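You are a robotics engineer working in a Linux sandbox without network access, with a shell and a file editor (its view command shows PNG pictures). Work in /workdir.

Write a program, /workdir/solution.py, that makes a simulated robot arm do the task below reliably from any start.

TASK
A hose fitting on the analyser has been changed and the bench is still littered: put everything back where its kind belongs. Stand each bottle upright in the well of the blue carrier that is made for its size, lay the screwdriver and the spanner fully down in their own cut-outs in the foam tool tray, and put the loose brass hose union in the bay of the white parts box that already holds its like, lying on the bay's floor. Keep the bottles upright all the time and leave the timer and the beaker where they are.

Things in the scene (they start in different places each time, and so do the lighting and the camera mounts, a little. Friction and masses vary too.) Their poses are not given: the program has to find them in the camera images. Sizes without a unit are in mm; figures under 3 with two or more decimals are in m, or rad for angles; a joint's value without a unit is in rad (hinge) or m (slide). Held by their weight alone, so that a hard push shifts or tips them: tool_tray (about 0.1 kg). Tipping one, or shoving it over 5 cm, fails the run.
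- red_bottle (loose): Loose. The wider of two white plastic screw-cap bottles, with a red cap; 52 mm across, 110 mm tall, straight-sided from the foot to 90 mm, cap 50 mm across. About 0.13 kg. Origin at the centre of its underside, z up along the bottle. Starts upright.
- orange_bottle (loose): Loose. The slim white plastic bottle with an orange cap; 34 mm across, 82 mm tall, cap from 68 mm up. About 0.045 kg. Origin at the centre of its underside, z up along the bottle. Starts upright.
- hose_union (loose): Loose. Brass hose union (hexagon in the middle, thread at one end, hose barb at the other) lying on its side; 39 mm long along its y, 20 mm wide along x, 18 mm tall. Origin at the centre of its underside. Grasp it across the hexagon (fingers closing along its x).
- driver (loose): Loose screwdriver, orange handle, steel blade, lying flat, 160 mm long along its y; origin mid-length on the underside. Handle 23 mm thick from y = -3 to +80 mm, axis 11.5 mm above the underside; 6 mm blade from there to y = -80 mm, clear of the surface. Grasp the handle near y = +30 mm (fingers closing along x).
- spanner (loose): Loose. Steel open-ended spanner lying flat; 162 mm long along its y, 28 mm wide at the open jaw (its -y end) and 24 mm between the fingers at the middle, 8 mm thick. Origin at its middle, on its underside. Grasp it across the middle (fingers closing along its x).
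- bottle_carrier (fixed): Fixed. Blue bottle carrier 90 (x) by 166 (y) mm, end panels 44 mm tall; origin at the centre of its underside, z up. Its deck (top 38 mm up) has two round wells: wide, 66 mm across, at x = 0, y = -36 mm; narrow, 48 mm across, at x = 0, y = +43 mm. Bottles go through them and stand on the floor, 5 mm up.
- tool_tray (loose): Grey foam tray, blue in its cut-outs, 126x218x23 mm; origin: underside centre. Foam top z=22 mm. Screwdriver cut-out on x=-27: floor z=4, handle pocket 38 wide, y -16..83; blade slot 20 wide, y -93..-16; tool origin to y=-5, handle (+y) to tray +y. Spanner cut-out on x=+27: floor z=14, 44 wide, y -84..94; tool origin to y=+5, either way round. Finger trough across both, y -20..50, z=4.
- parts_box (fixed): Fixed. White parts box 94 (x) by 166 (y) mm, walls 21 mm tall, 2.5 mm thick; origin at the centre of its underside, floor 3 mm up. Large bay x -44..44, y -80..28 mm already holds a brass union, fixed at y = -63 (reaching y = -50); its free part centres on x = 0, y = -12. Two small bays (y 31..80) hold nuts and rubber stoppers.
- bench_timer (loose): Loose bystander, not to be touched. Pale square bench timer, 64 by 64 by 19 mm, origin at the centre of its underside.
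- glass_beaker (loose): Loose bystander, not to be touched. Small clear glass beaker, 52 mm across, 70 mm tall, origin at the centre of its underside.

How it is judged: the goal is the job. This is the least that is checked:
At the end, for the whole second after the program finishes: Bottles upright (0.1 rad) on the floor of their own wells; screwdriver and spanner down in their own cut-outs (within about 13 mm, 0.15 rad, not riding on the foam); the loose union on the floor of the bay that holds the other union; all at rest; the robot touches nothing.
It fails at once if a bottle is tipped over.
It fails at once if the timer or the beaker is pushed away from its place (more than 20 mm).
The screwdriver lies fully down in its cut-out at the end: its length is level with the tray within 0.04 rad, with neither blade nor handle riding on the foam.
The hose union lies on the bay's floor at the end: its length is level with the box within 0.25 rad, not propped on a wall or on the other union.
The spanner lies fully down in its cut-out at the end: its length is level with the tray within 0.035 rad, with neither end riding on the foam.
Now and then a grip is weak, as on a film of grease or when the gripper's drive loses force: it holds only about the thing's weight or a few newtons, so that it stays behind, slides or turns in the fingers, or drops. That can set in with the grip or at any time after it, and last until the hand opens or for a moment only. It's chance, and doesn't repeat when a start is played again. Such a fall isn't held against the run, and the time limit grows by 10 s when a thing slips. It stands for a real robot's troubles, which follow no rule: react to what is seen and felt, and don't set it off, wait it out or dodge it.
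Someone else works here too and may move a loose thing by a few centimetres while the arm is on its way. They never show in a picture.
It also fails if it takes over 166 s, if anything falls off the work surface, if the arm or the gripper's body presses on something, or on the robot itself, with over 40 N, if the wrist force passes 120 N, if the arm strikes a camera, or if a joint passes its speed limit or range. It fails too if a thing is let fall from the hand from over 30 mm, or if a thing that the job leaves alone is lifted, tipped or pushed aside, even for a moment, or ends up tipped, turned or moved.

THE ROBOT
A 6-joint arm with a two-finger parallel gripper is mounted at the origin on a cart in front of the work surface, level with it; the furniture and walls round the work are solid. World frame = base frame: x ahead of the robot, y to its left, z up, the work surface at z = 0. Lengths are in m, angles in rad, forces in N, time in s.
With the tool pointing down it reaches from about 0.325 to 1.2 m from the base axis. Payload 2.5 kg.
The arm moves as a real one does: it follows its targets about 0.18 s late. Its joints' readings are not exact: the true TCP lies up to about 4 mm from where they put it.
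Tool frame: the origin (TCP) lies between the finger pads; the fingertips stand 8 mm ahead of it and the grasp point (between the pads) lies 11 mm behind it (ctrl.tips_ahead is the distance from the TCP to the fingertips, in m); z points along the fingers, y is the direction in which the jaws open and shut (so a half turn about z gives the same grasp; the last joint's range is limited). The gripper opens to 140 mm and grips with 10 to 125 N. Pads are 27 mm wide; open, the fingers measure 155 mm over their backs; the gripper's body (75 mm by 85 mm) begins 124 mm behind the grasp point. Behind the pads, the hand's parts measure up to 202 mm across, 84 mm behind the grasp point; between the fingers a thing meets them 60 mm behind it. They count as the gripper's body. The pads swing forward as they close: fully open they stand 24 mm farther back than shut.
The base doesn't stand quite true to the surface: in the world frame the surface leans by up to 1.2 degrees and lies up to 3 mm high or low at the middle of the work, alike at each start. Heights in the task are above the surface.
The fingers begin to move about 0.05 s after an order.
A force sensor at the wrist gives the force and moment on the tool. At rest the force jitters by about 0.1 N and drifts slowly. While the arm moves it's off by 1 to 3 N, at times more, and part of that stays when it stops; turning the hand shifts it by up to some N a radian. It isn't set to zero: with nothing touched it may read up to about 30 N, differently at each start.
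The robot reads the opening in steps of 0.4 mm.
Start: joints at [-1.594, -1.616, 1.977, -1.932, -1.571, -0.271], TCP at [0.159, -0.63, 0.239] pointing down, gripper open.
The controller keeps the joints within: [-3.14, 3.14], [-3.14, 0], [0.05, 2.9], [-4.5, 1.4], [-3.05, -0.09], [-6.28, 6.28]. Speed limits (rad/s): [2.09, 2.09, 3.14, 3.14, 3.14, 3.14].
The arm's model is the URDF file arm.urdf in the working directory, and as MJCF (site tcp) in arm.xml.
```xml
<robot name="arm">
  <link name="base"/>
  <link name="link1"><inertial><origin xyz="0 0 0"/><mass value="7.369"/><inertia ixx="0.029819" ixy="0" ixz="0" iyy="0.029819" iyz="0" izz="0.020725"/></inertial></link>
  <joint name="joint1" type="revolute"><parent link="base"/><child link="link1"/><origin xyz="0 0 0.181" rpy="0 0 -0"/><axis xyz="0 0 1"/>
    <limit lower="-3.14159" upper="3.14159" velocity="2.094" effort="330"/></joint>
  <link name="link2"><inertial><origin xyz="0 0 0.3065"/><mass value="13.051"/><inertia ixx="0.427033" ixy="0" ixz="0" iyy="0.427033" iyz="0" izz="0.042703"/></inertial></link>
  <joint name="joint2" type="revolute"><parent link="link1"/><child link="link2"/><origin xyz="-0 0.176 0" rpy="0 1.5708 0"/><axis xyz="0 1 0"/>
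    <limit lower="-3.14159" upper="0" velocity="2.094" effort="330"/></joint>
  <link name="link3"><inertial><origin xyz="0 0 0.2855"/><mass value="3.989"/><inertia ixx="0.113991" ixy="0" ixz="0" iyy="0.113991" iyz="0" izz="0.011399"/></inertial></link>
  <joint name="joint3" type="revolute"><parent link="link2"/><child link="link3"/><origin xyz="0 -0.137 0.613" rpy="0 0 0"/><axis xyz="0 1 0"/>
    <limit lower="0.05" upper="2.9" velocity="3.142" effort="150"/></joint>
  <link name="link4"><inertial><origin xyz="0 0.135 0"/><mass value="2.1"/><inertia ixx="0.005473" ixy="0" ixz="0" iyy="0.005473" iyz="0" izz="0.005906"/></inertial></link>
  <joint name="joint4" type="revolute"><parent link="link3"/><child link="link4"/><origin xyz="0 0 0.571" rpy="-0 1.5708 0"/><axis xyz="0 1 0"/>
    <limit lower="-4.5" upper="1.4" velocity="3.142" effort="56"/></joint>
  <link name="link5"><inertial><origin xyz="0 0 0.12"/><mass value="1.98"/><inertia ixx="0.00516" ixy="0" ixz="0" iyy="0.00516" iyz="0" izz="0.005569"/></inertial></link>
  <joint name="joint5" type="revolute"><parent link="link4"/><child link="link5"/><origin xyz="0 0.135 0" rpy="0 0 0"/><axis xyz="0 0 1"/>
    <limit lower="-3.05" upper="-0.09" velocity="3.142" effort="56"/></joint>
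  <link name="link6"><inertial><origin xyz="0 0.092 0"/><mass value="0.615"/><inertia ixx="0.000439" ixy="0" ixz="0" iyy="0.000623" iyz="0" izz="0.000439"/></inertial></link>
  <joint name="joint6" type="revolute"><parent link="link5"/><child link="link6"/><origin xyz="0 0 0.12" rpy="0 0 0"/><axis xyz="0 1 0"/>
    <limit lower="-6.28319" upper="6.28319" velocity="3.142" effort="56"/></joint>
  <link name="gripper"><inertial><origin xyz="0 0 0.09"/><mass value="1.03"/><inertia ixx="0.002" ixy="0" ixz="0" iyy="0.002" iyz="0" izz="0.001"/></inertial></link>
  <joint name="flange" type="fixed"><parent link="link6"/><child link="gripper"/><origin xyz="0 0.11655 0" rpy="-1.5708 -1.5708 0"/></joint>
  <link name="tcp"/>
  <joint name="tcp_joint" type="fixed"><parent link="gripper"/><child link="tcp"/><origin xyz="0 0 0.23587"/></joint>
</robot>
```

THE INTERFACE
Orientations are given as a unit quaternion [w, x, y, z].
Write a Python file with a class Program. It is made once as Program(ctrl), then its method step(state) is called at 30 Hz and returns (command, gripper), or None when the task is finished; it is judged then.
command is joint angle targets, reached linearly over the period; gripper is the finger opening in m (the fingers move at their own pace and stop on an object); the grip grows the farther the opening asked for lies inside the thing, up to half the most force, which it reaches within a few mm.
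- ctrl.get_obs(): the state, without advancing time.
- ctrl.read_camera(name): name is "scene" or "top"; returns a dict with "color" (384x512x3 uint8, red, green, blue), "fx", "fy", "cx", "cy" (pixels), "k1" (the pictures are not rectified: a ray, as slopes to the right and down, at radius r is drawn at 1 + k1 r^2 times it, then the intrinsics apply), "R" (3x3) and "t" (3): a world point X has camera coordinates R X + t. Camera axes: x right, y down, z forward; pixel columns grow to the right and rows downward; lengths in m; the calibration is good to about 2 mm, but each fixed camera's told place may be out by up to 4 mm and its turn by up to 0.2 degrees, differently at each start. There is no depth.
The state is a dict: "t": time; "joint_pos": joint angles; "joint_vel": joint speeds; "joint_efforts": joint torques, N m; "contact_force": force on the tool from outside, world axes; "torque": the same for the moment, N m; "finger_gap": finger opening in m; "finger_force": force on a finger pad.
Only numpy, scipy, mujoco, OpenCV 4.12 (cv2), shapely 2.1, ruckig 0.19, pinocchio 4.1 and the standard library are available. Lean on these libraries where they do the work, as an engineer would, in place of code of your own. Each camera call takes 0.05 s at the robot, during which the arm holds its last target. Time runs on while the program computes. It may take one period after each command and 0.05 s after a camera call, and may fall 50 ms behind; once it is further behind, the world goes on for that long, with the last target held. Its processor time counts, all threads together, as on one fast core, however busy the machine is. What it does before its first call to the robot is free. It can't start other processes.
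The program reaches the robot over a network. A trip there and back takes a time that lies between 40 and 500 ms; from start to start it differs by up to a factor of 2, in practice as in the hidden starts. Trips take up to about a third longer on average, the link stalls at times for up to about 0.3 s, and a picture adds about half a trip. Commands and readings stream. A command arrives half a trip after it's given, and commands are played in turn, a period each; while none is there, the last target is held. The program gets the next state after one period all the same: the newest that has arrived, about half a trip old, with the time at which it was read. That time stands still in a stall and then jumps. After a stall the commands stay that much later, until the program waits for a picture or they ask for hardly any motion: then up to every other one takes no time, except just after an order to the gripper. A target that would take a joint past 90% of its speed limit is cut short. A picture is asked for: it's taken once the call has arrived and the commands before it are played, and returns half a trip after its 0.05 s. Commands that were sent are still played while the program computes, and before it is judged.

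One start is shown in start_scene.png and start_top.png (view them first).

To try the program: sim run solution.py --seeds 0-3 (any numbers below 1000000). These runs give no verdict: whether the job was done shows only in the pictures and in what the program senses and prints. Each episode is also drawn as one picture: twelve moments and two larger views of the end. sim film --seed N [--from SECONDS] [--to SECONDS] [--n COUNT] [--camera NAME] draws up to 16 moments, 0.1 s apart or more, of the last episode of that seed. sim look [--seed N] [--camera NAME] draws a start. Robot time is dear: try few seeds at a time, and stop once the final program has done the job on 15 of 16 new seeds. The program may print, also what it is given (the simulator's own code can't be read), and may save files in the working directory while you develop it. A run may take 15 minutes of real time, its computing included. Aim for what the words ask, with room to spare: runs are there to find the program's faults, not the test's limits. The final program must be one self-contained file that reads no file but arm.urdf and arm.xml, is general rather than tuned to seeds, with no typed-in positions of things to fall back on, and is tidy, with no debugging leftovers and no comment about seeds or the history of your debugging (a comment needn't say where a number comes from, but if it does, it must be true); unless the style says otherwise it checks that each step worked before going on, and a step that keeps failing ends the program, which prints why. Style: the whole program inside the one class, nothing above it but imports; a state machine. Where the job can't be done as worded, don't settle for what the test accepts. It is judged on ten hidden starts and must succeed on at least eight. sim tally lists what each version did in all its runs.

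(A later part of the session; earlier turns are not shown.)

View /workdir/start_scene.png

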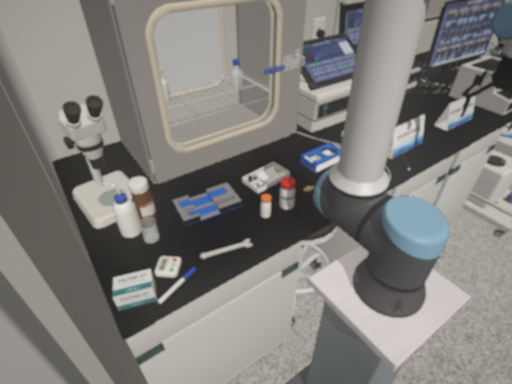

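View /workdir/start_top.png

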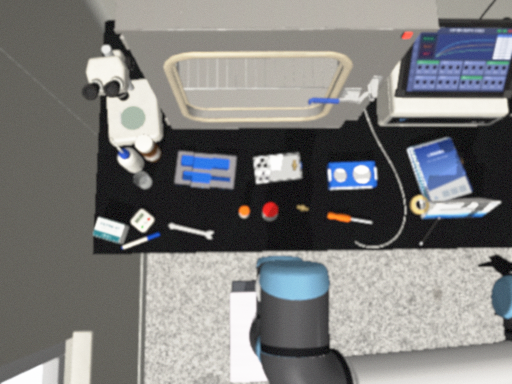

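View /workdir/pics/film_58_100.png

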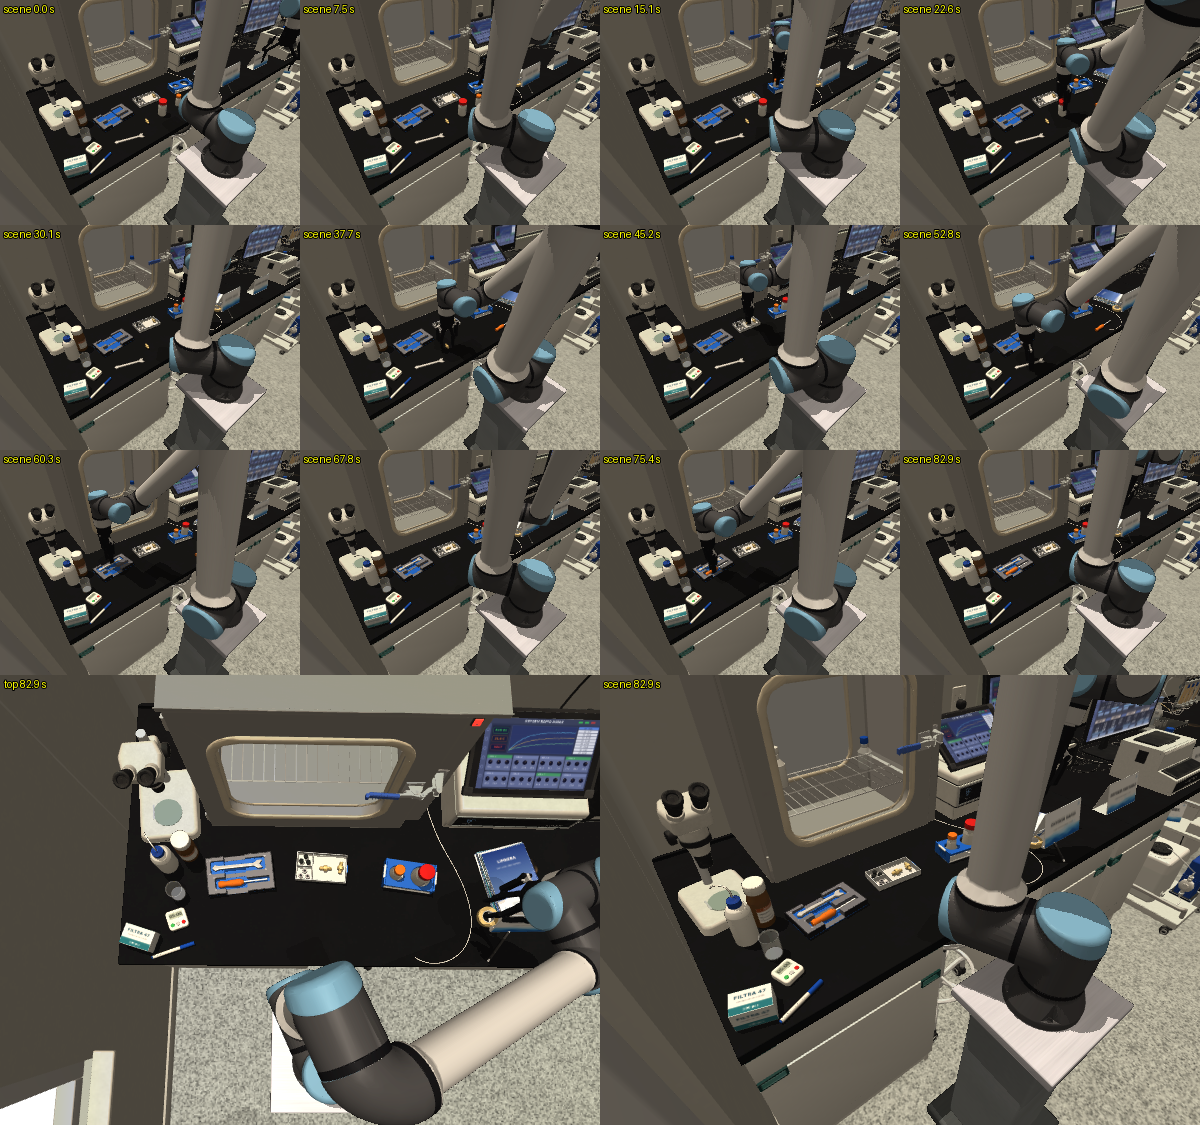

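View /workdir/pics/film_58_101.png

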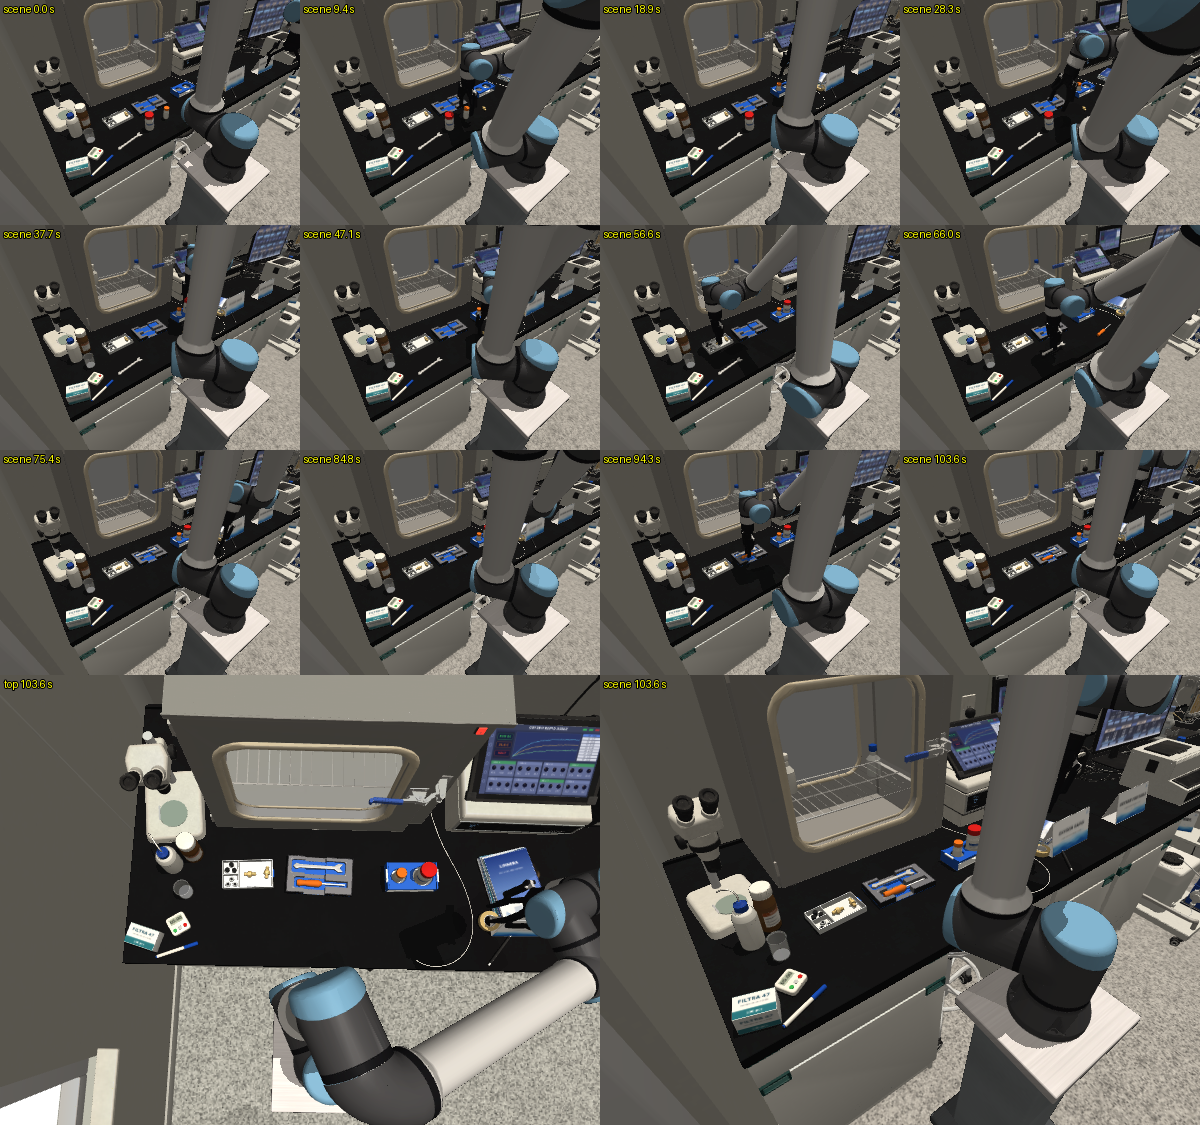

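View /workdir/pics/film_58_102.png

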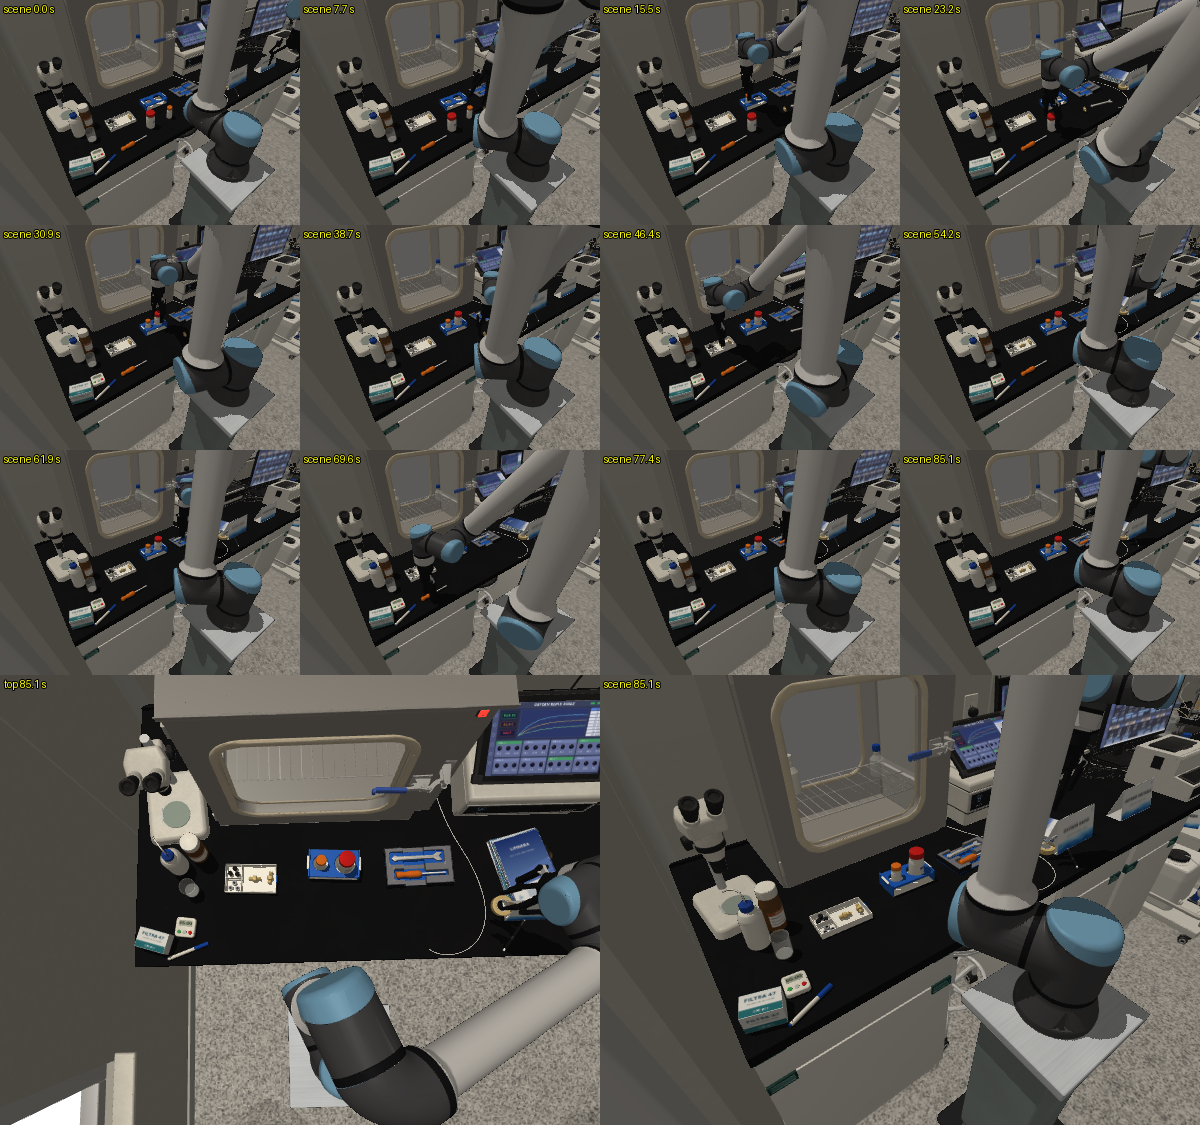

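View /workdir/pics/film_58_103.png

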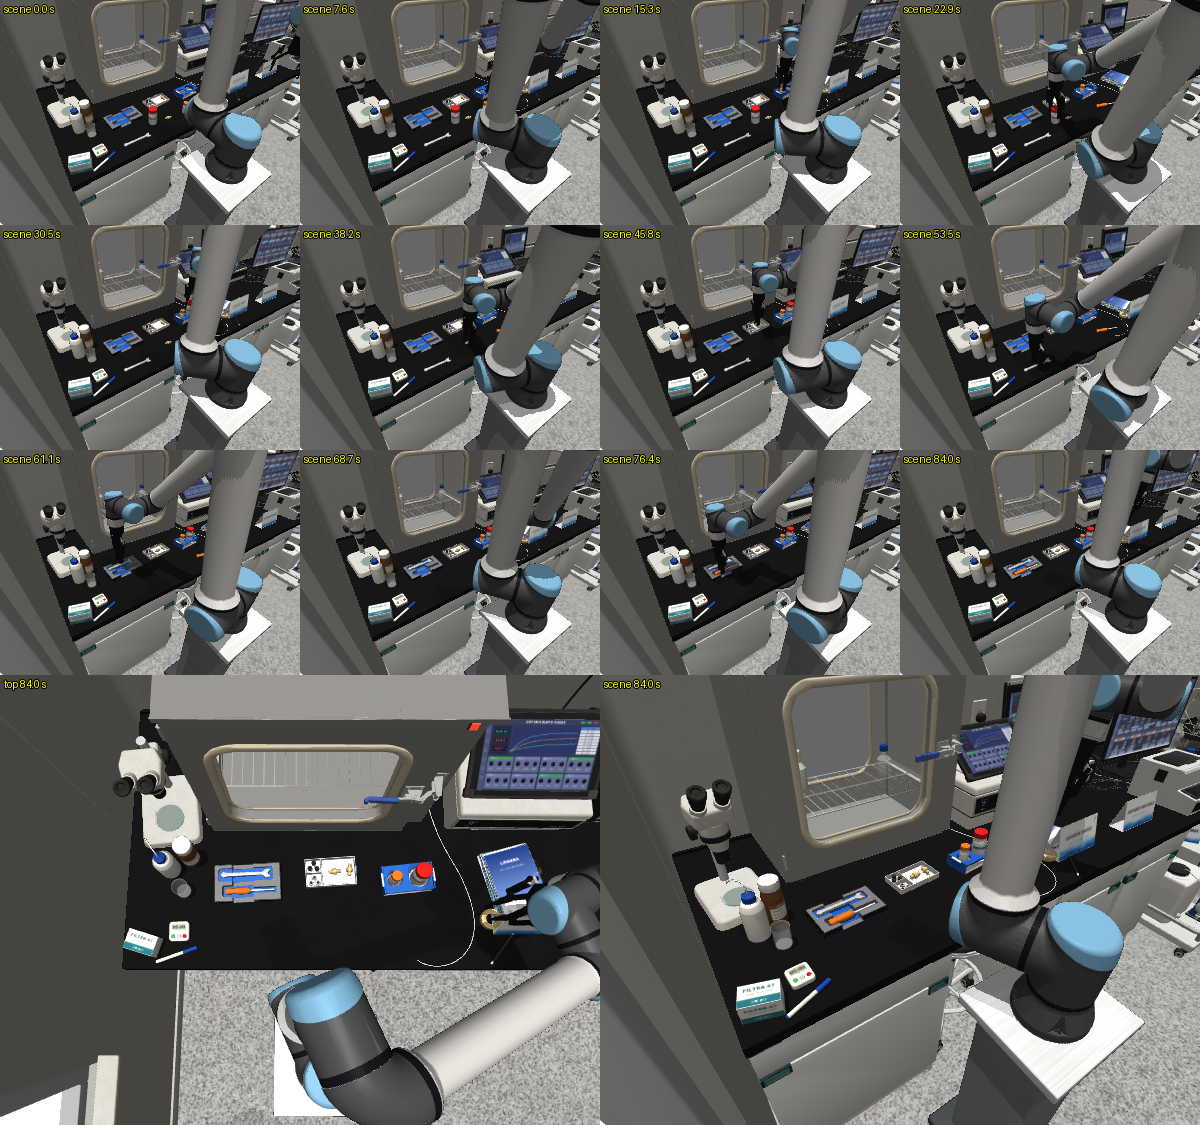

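```bash
cd /workdir && sim run solution.py --seeds 104-107
```

```text
seed 104: ran (87.88 s, 1.95 s of it while the program computed)
  peaks (forces smoothed over 0.04 s; joint_speed as a share of its limit): {'wrist_N': 24.52, 'joint_speed': 0.65}
  printed:
       5.4 s  camera-to-arm offsets [[-5.1, 1.7], [-6.3, -1.6]] mm
      19.6 s  the orange bottle is in place, off by (-0.9, -0.2) mm, 0.00 rad
      33.2 s  the red bottle is in place, off by (0.4, -0.0) mm, 0.00 rad
      41.1 s  hose union: the grip is only 6 N
      55.0 s  the hose union is in place, off by (-2.1, -0.2) mm, -0.01 rad
      67.7 s  the spanner is in place, off by (-0.6, -0.5) mm, -0.00 rad
      83.9 s  the screwdriver is in place, off by (0.1, -0.2) mm, -0.00 rad
      85.9 s  finished: red bottle off by (0.5, 0.0) mm, 0.00 rad; orange bottle off by (-0.8, -0.1) mm, 0.00 rad; hose union off by (-2.1, -0.2) mm, -0.01 rad; spanner off by (-0.4, -0.5) mm, -0.00 rad; screwdriver off by (0.1, -0.1) mm, -0.00 rad
seed 105: ran (85.23 s, 1.9 s of it while the program computed)
  peaks (forces smoothed over 0.04 s; joint_speed as a share of its limit): {'wrist_N': 23.56, 'joint_speed': 0.7}; upsets: ['red_bottle was moved 29 mm at 4.1 s']
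  printed:
       5.5 s  camera-to-arm offsets [[-0.5, 6.8], [1.3, 4.7]] mm
       7.2 s  the red bottle has moved by 29 mm
      19.2 s  the red bottle is in place, off by (2.4, -0.1) mm, 0.00 rad
      32.4 s  the orange bottle is in place, off by (0.3, -0.1) mm, 0.00 rad
      48.1 s  the hose union is in place, off by (0.9, -0.7) mm, -0.03 rad
      62.5 s  the spanner is in place, off by (1.1, 0.5) mm, -0.01 rad
      80.0 s  the screwdriver is in place, off by (0.1, 0.2) mm, 0.00 rad
      83.2 s  finished: red bottle off by (2.4, -0.1) mm, 0.00 rad; orange bottle off by (0.6, -0.1) mm, 0.00 rad; hose union off by (1.4, 0.7) mm, 0.01 rad; spanner off by (1.0, 0.4) mm, -0.01 rad; screwdriver off by (0.2, 0.5) mm, 0.00 rad
seed 106: ran (82.83 s, 2.05 s of it while the program computed)
  peaks (forces smoothed over 0.04 s; joint_speed as a share of its limit): {'wrist_N': 21.0, 'joint_speed': 0.73}
  printed:
       5.4 s  camera-to-arm offsets [[-7.1, -0.7], [-6.7, -3.4]] mm
      19.9 s  the red bottle is in place, off by (2.0, 0.7) mm, 0.00 rad
      34.1 s  the orange bottle is in place, off by (1.7, -1.7) mm, 0.00 rad
      48.9 s  the hose union is in place, off by (2.9, -1.3) mm, -0.00 rad
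      62.9 s  the screwdriver is in place, off by (1.7, 0.2) mm, 0.01 rad
      77.9 s  the spanner is in place, off by (1.6, -0.3) mm, 0.01 rad
      80.9 s  finished: red bottle off by (0.5, 0.6) mm, 0.00 rad; orange bottle off by (1.2, -1.5) mm, 0.00 rad; hose union off by (3.0, -2.9) mm, -0.05 rad; spanner off by (1.5, -0.1) mm, 0.01 rad; screwdriver off by (1.7, 0.8) mm, 0.01 rad
seed 107: ran (84.92 s, 2.0 s of it while the program computed)
  peaks (forces smoothed over 0.04 s; joint_speed as a share of its limit): {'wrist_N': 24.07, 'joint_speed': 0.62}
  printed:
       5.3 s  camera-to-arm offsets [[-0.7, -0.6], [-1.3, -2.6]] mm
      17.9 s  the orange bottle is in place, off by (0.1, -0.1) mm, 0.00 rad
      31.5 s  the red bottle is in place, off by (3.0, -0.7) mm, 0.00 rad
      48.2 s  the hose union is in place, off by (-0.7, -1.0) mm, 0.01 rad
      62.9 s  the screwdriver is in place, off by (1.1, 0.4) mm, -0.00 rad
      80.5 s  the spanner is in place, off by (0.9, -1.2) mm, 0.01 rad
      83.0 s  finished: red bottle off by (3.1, -0.8) mm, 0.00 rad; orange bottle off by (-0.0, -0.0) mm, 0.00 rad; hose union off by (-0.4, -1.0) mm, 0.01 rad; spanner off by (0.9, -1.1) mm, 0.01 rad; screwdriver off by (1.2, 0.4) mm, -0.01 rad
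seed 104 drawn, picture: /workdir/pics/film_62_104.png
seed 105 drawn, picture: /workdir/pics/film_62_105.png
seed 106 drawn, picture: /workdir/pics/film_62_106.png
seed 107 drawn, picture: /workdir/pics/film_62_107.png
4 run
```

```bash
cd /workdir && cat > ends.py <<'EOF'
import sys, cv2, numpy as np
rows = []
for f in sys.argv[1:]:
    im = cv2.imread(f)
    top = im[675+130:675+310, 100:500]; sc = im[675+130:675+350, 680:1060]
    top = cv2.resize(top, (800, 360), interpolation=cv2.INTER_CUBIC); sc = cv2.resize(sc, (622, 360), interpolation=cv2.INTER_CUBIC)
    r = np.hstack([top, sc]); cv2.putText(r, f.split('_')[-1], (5, 25), 0, 0.8, (0, 255, 255), 2); rows.append(r)
cv2.imwrite('ends.png', np.vstack(rows))
EOF
python3 ends.py pics/film_62_10[4-7].png
```

View /workdir/ends.png

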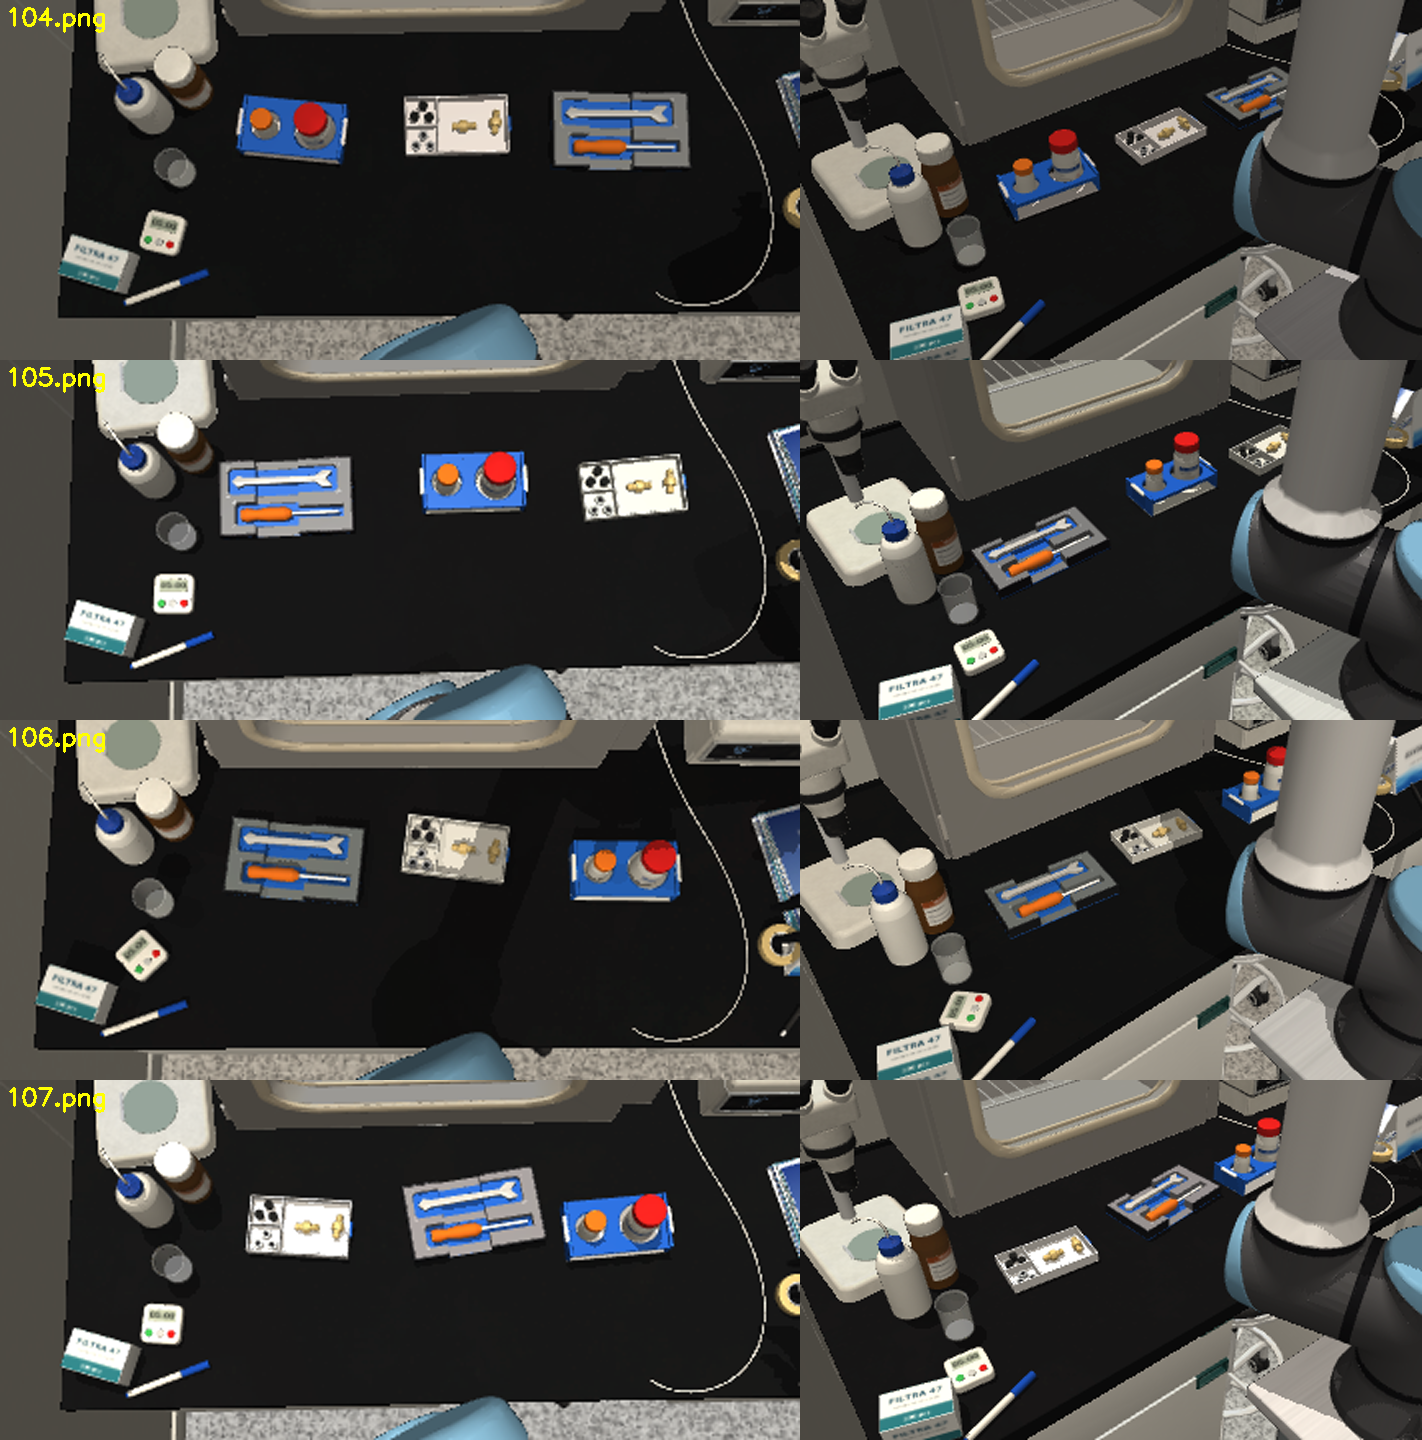

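```bash
cd /workdir && sim run solution.py --seeds 108-111 && python3 ends.py $(for s in 108 109 110 111; do ls -t pics/film_*_$s.png | head -1; done)
```

View /workdir/ends.png

```text
seed 108: ran (93.53 s, 1.97 s of it while the program computed)
  peaks (forces smoothed over 0.04 s; joint_speed as a share of its limit): {'wrist_N': 22.68, 'joint_speed': 0.73}; upsets: ['red_bottle was moved 27 mm at 4.2 s']
  printed:
       5.4 s  camera-to-arm offsets [[-0.6, -0.9], [-1.6, -2.3]] mm
      19.4 s  the orange bottle is in place, off by (0.1, -0.9) mm, 0.00 rad
      21.3 s  the red bottle has moved by 26 mm
      35.4 s  the red bottle is in place, off by (2.4, -0.9) mm, 0.00 rad
      42.8 s  hose union: the grip is only 12 N
      58.1 s  the hose union is in place, off by (-1.2, -2.0) mm, 0.00 rad
      73.1 s  the spanner is in place, off by (-0.6, -0.5) mm, 0.00 rad
      89.1 s  the screwdriver is in place, off by (0.1, 1.0) mm, -0.01 rad
      91.5 s  finished: red bottle off by (2.4, -0.9) mm, 0.00 rad; orange bottle off by (-0.1, -0.4) mm, 0.00 rad; hose union off by (-1.1, -1.8) mm, 0.01 rad; spanner off by (-0.5, -0.6) mm, 0.00 rad; screwdriver off by (0.1, 1.1) mm, -0.01 rad
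seed 109: ran (86.0 s, 1.93 s of it while the program computed)
  peaks (forces smoothed over 0.04 s; joint_speed as a share of its limit): {'wrist_N': 21.68, 'joint_speed': 0.62}
  printed:
       5.4 s  camera-to-arm offsets [[-3.5, -3.9], [-5.1, -5.2]] mm
      18.6 s  the orange bottle is in place, off by (-0.3, -1.8) mm, 0.00 rad
      34.0 s  the red bottle is in place, off by (1.9, -0.8) mm, 0.00 rad
      49.9 s  the hose union is in place, off by (-0.6, -1.4) mm, 0.01 rad
      63.3 s  the spanner is in place, off by (-0.5, 0.2) mm, 0.00 rad
      80.8 s  the screwdriver is in place, off by (-0.3, -0.8) mm, 0.00 rad
      84.0 s  finished: red bottle off by (1.9, -0.8) mm, 0.00 rad; orange bottle off by (0.1, -0.9) mm, 0.00 rad; hose union off by (-0.6, -1.5) mm, 0.01 rad; spanner off by (-0.5, 0.3) mm, 0.00 rad; screwdriver off by (-0.0, -0.5) mm, 0.01 rad
seed 110: ran (113.47 s, 2.55 s of it while the program computed)
  peaks (forces smoothed over 0.04 s; joint_speed as a share of its limit): {'wrist_N': 24.44, 'joint_speed': 0.71}
  printed:
       5.5 s  camera-to-arm offsets [[-6.3, 4.2], [-7.4, 1.6]] mm
      19.0 s  the orange bottle is in place, off by (0.9, -0.3) mm, 0.00 rad
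      34.5 s  the red bottle is in place, off by (0.6, -1.5) mm, 0.00 rad
      42.2 s  hose union: the grip is only 8 N
      57.2 s  the hose union is in place, off by (-3.0, -2.5) mm, -0.05 rad
      63.5 s  spanner: the grip has weakened
      63.6 s  spanner: it slipped from the fingers
      75.1 s  spanner: the grip has weakened
      90.9 s  the spanner is in place, off by (-1.9, -1.3) mm, -0.01 rad
     108.3 s  the screwdriver is in place, off by (-1.4, 1.2) mm, -0.02 rad
     111.5 s  finished: red bottle off by (0.6, -1.5) mm, 0.00 rad; orange bottle off by (-0.7, -1.2) mm, 0.00 rad; hose union off by (-2.8, -2.1) mm, -0.04 rad; spanner off by (-1.8, -1.3) mm, -0.01 rad; screwdriver off by (-1.2, 1.3) mm, -0.02 rad
seed 111: ran (82.55 s, 1.89 s of it while the program computed)
  peaks (forces smoothed over 0.04 s; joint_speed as a share of its limit): {'wrist_N': 23.5, 'joint_speed': 0.62}
  printed:
       5.4 s  camera-to-arm offsets [[-6.3, -2.1], [-5.2, -4.6]] mm
      17.9 s  the orange bottle is in place, off by (2.6, -0.8) mm, 0.00 rad
      31.6 s  the red bottle is in place, off by (2.4, -0.6) mm, 0.00 rad
      48.7 s  the hose union is in place, off by (5.8, 3.8) mm, -0.02 rad
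      62.6 s  the screwdriver is in place, off by (1.8, 0.9) mm, 0.01 rad
      77.7 s  the spanner is in place, off by (2.2, -0.2) mm, 0.01 rad
      80.7 s  finished: red bottle off by (2.4, -0.6) mm, 0.00 rad; orange bottle off by (1.5, -0.1) mm, 0.00 rad; hose union off by (5.6, 5.7) mm, 0.01 rad; spanner off by (2.1, -1.5) mm, 0.01 rad; screwdriver off by (1.9, 0.8) mm, 0.00 rad
seed 108 drawn, picture: /workdir/pics/film_66_108.png
seed 109 drawn, picture: /workdir/pics/film_66_109.png
seed 110 drawn, picture: /workdir/pics/film_66_110.png
seed 111 drawn, picture: /workdir/pics/film_66_111.png
4 run
```

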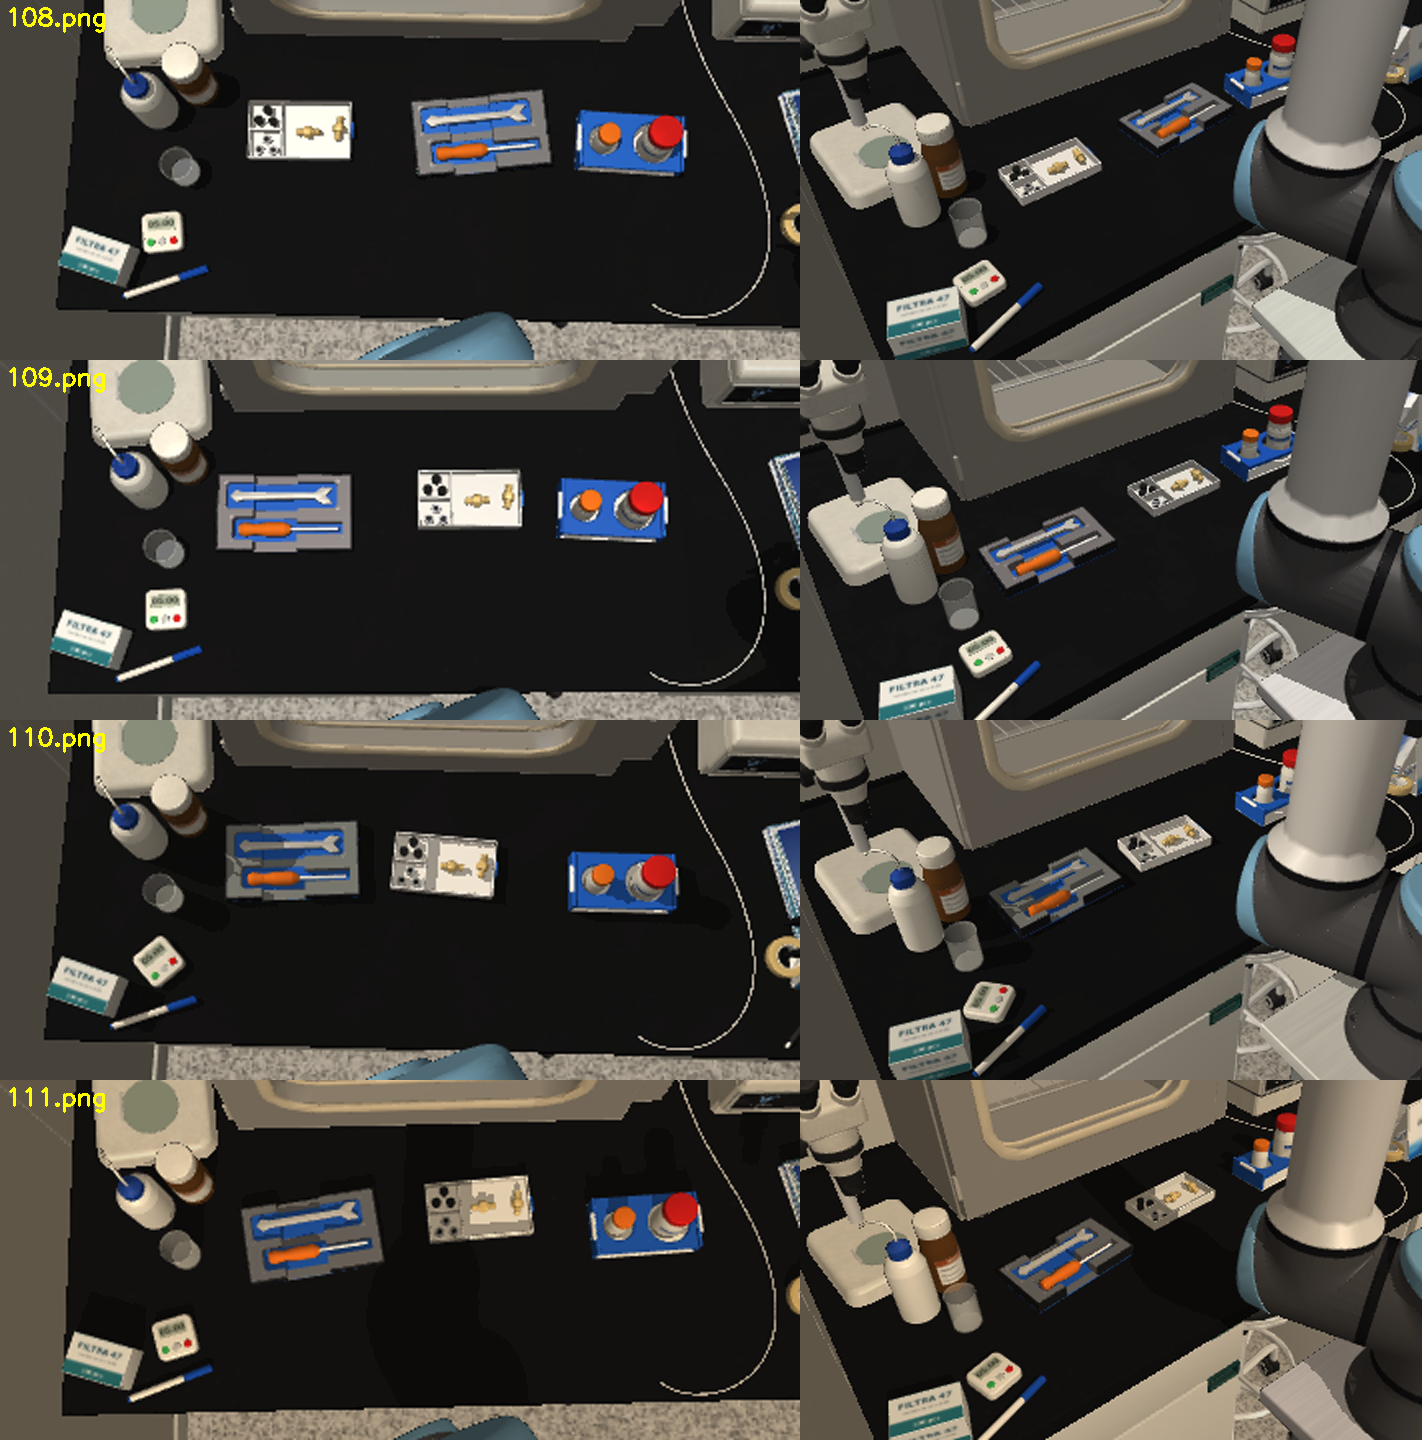

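```bash
cd /workdir && sim film --seed 110 --from 62.4 --to 65.4 --n 12 --camera scene; sim run solution.py --seeds 112-115 && python3 ends.py $(for s in 112 113 114 115; do ls -t pics/film_*_$s.png | head -1; done)
```

View /workdir/ends.png

```text
picture: /workdir/pics/part_2_110.png
seed 112: ran (91.9 s, 2.14 s of it while the program computed)
  peaks (forces smoothed over 0.04 s; joint_speed as a share of its limit): {'wrist_N': 26.09, 'joint_speed': 0.64}
  printed:
       5.4 s  camera-to-arm offsets [[-1.8, 5.2], [-2.6, 3.8]] mm
      19.4 s  the orange bottle is in place, off by (1.6, 0.1) mm, 0.00 rad
      35.0 s  the red bottle is in place, off by (-0.5, -0.5) mm, 0.00 rad
      50.6 s  the hose union is in place, off by (1.6, -1.4) mm, -0.00 rad
      56.5 s  screwdriver: the grip has weakened
      72.2 s  the screwdriver is in place, off by (0.8, 0.4) mm, -0.00 rad
      87.8 s  the spanner is in place, off by (2.1, 0.0) mm, 0.00 rad
      89.9 s  finished: red bottle off by (-0.4, -0.4) mm, 0.00 rad; orange bottle off by (1.5, -0.0) mm, 0.00 rad; hose union off by (1.6, -1.5) mm, -0.00 rad; spanner off by (2.1, -0.0) mm, -0.00 rad; screwdriver off by (1.0, 0.3) mm, 0.00 rad
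seed 113: ran (96.06 s, 1.9 s of it while the program computed)
  peaks (forces smoothed over 0.04 s; joint_speed as a share of its limit): {'wrist_N': 19.83, 'joint_speed': 0.65}
  printed:
       5.4 s  camera-to-arm offsets [[1.5, 2.9], [1.8, 1.0]] mm
       9.8 s  orange bottle: the grip has weakened
      17.0 s  orange bottle: the grip has weakened
      32.5 s  the orange bottle is in place, off by (1.0, -0.2) mm, 0.00 rad
      45.3 s  the red bottle is in place, off by (0.5, -0.3) mm, 0.00 rad
      61.4 s  the hose union is in place, off by (0.5, -1.8) mm, -0.02 rad
      76.7 s  the screwdriver is in place, off by (0.9, 1.1) mm, -0.00 rad
      92.0 s  the spanner is in place, off by (1.5, 0.2) mm, 0.00 rad
      94.1 s  finished: red bottle off by (0.5, -0.3) mm, 0.00 rad; orange bottle off by (0.7, -0.4) mm, 0.00 rad; hose union off by (0.4, -1.7) mm, -0.02 rad; spanner off by (1.5, 0.2) mm, 0.00 rad; screwdriver off by (0.7, 1.1) mm, -0.00 rad
seed 114: ran (86.23 s, 1.94 s of it while the program computed)
  peaks (forces smoothed over 0.04 s; joint_speed as a share of its limit): {'wrist_N': 25.96, 'joint_speed': 0.69}
  printed:
       5.4 s  camera-to-arm offsets [[-7.6, -0.9], [-8.0, -2.5]] mm
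      18.4 s  the red bottle is in place, off by (1.5, -0.1) mm, 0.00 rad
      32.5 s  the orange bottle is in place, off by (-0.0, -0.4) mm, 0.00 rad
      49.5 s  the hose union is in place, off by (-1.2, -1.6) mm, -0.02 rad
      63.7 s  the spanner is in place, off by (-0.3, 0.1) mm, -0.01 rad
      81.2 s  the screwdriver is in place, off by (-0.6, 0.9) mm, 0.01 rad
      84.2 s  finished: red bottle off by (1.6, -0.1) mm, 0.00 rad; orange bottle off by (-0.7, -0.3) mm, 0.00 rad; hose union off by (-1.2, -1.6) mm, -0.02 rad; spanner off by (-0.3, 0.1) mm, -0.01 rad; screwdriver off by (-0.7, 1.0) mm, 0.00 rad
seed 115: ran (83.81 s, 2.01 s of it while the program computed)
  peaks (forces smoothed over 0.04 s; joint_speed as a share of its limit): {'wrist_N': 22.19, 'joint_speed': 0.71}
  printed:
       5.5 s  camera-to-arm offsets [[-4.3, 0.7], [-3.8, -0.7]] mm
      18.3 s  the orange bottle is in place, off by (0.0, -0.5) mm, 0.00 rad
      31.0 s  the red bottle is in place, off by (1.2, -0.4) mm, 0.00 rad
      48.2 s  the hose union is in place, off by (0.1, -0.9) mm, 0.01 rad
      62.4 s  the spanner is in place, off by (1.4, -0.5) mm, 0.01 rad
      79.8 s  the screwdriver is in place, off by (1.6, 0.9) mm, 0.00 rad
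      81.8 s  finished: red bottle off by (1.2, -0.4) mm, 0.00 rad; orange bottle off by (-0.1, -0.1) mm, 0.00 rad; hose union off by (0.2, -0.8) mm, 0.02 rad; spanner off by (1.4, -0.6) mm, 0.01 rad; screwdriver off by (1.6, 0.9) mm, -0.00 rad
seed 112 drawn, picture: /workdir/pics/film_70_112.png
seed 113 drawn, picture: /workdir/pics/film_70_113.png
seed 114 drawn, picture: /workdir/pics/film_70_114.png
seed 115 drawn, picture: /workdir/pics/film_70_115.png
4 run
```

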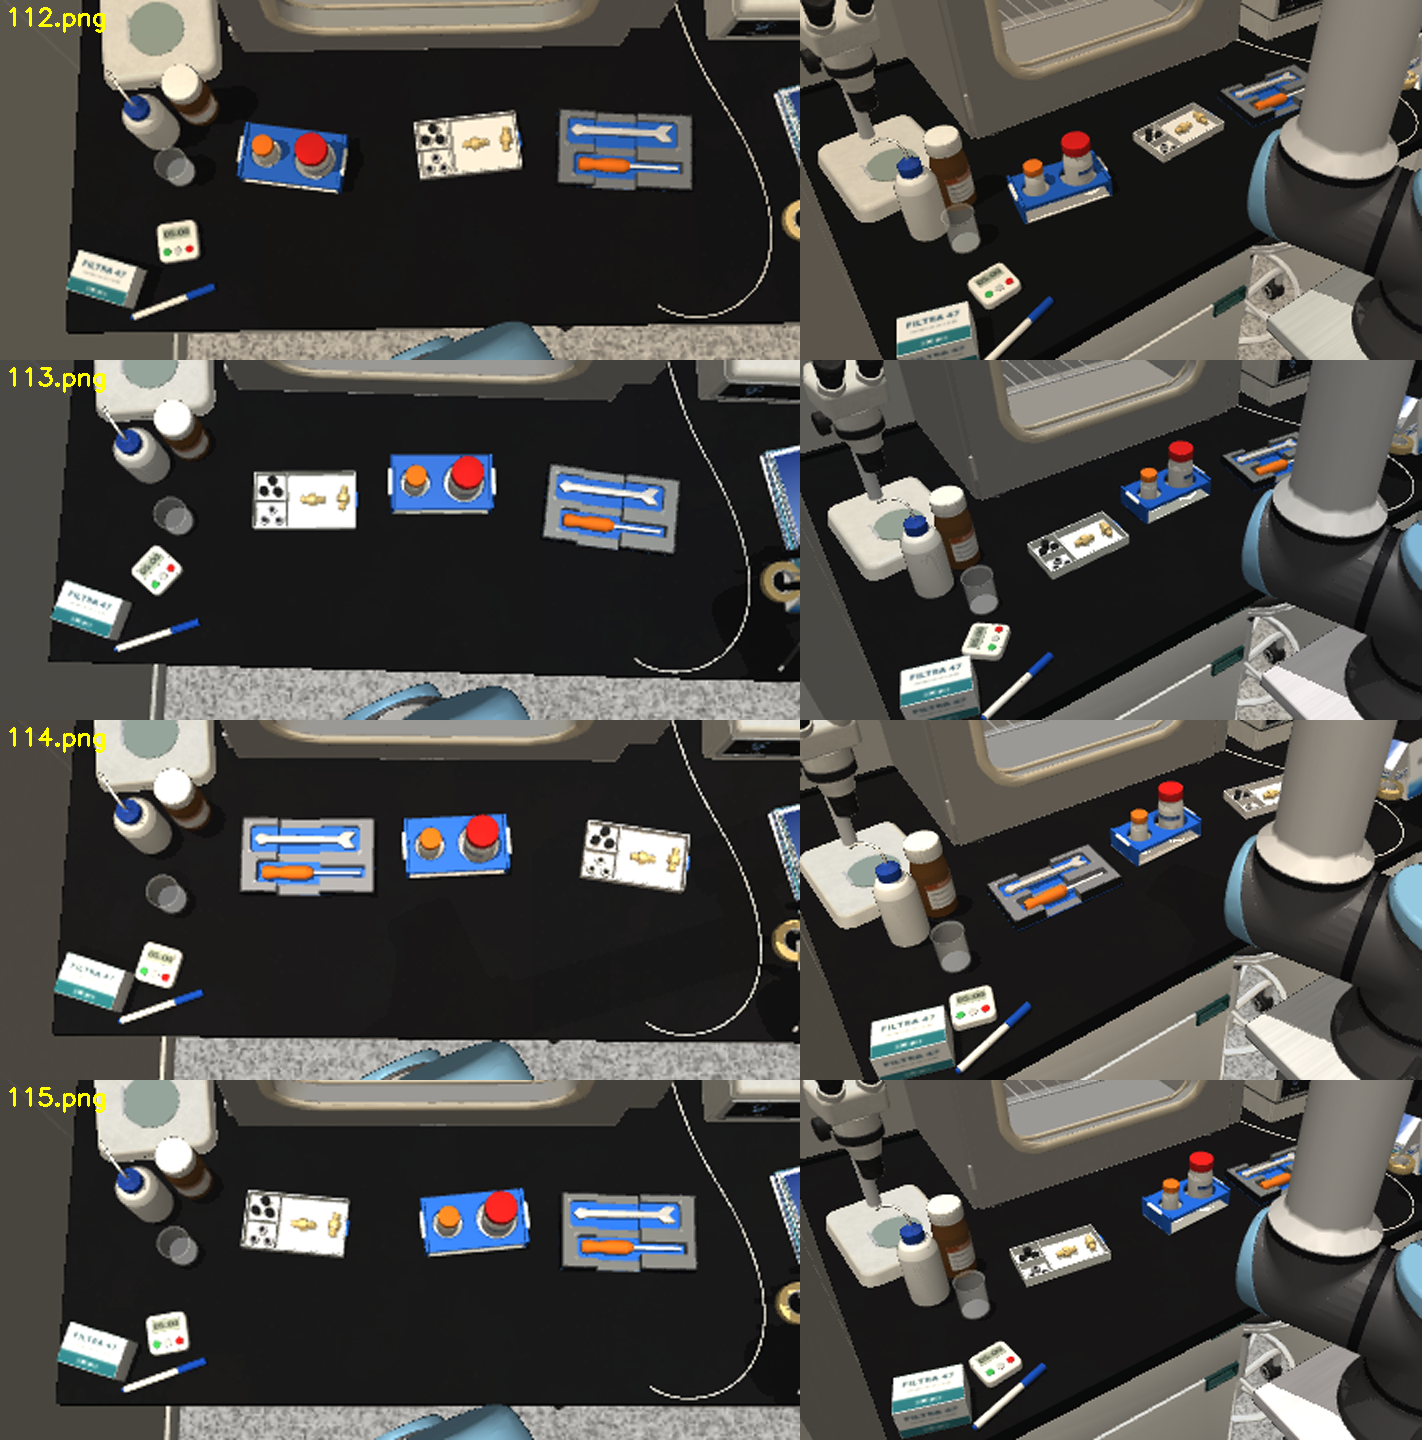

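View /workdir/pics/part_2_110.png

```bash
cd /workdir && sim tally; grep -n -i "seed\|debug\|TODO\|open(" solution.py; grep -n "^[^ ]" solution.py
```

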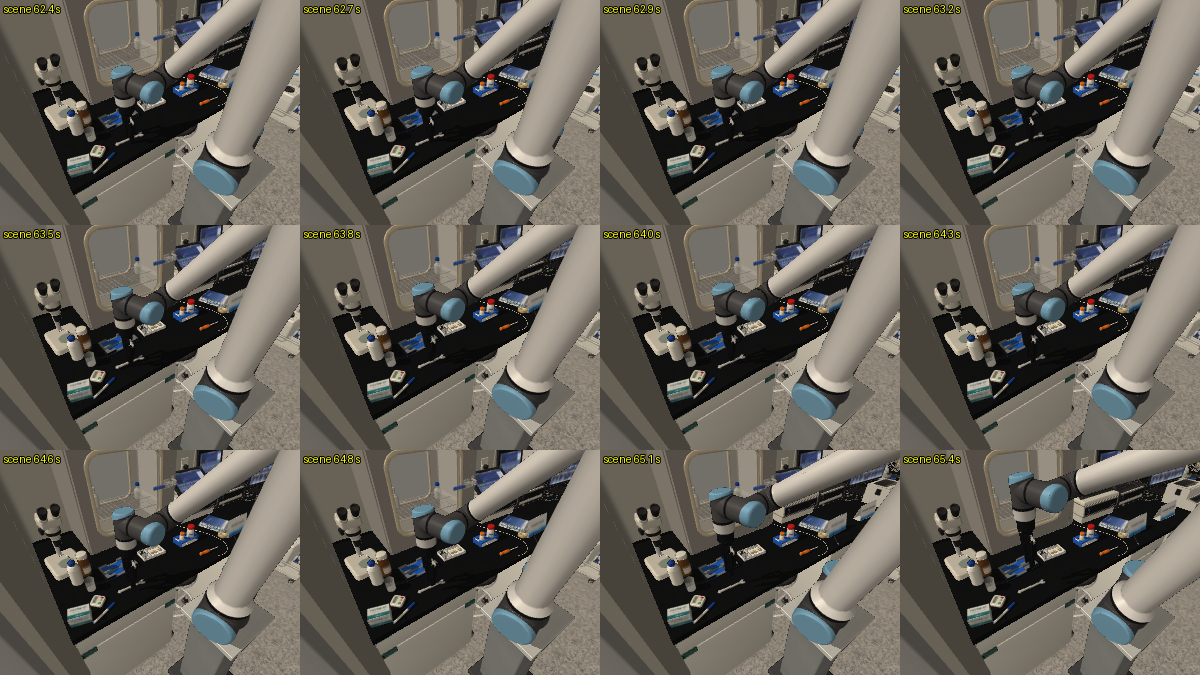

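```text
version 1, cap.py: 8 runs, on seeds 0-7; peak wrist force 0 N, highest fall 0 mm, largest shift of a thing to be left alone 0 mm
version 2, exp1.py: 1 runs, on seeds 0; peak wrist force 121 N, highest fall 0 mm, largest shift of a thing to be left alone 0 mm
version 3, exp1.py: 1 runs, on seeds 0; peak wrist force 17 N, highest fall 0 mm, largest shift of a thing to be left alone 0 mm
version 4, exp2.py: 8 runs, on seeds 8-15; peak wrist force 2 N, highest fall 0 mm, largest shift of a thing to be left alone 0 mm
version 5, dev.py: 1 runs, on seeds 0; peak wrist force 36 N, highest fall 0 mm, largest shift of a thing to be left alone 0 mm
version 6, dev.py: 4 runs, on seeds 0-3; peak wrist force 28 N, highest fall 0 mm, largest shift of a thing to be left alone 0 mm
version 7, dev.py: 4 runs, on seeds 0-3; peak wrist force 127 N, highest fall 33 mm, largest shift of a thing to be left alone 0 mm
version 8, dev.py: 8 runs, on seeds 0-7; peak wrist force 128 N, highest fall 0 mm, largest shift of a thing to be left alone 0 mm
version 9, drop.py: 4 runs, on seeds 4-7; peak wrist force 30 N, highest fall 33 mm, largest shift of a thing to be left alone 0 mm
version 10, dropb.py: 11 runs, on seeds 0-5; peak wrist force 121 N, highest fall 46 mm, largest shift of a thing to be left alone 0 mm
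version 11, dropt.py: 4 runs, on seeds 1-3,7; peak wrist force 24 N, highest fall 39 mm, largest shift of a thing to be left alone 0 mm
version 12, solution.py as it stands: 16 runs, on seeds 100-115; peak wrist force 31 N, highest fall 5 mm, largest shift of a thing to be left alone 0 mm
1:from collections import Counter
2:from types import SimpleNamespace
4:import cv2
5:import numpy as np
6:import pinocchio as pin
7:import ruckig
8:import shapely
9:from scipy.ndimage import map_coordinates
10:from scipy.optimize import least_squares
11:from shapely import affinity
14:class Program:
```

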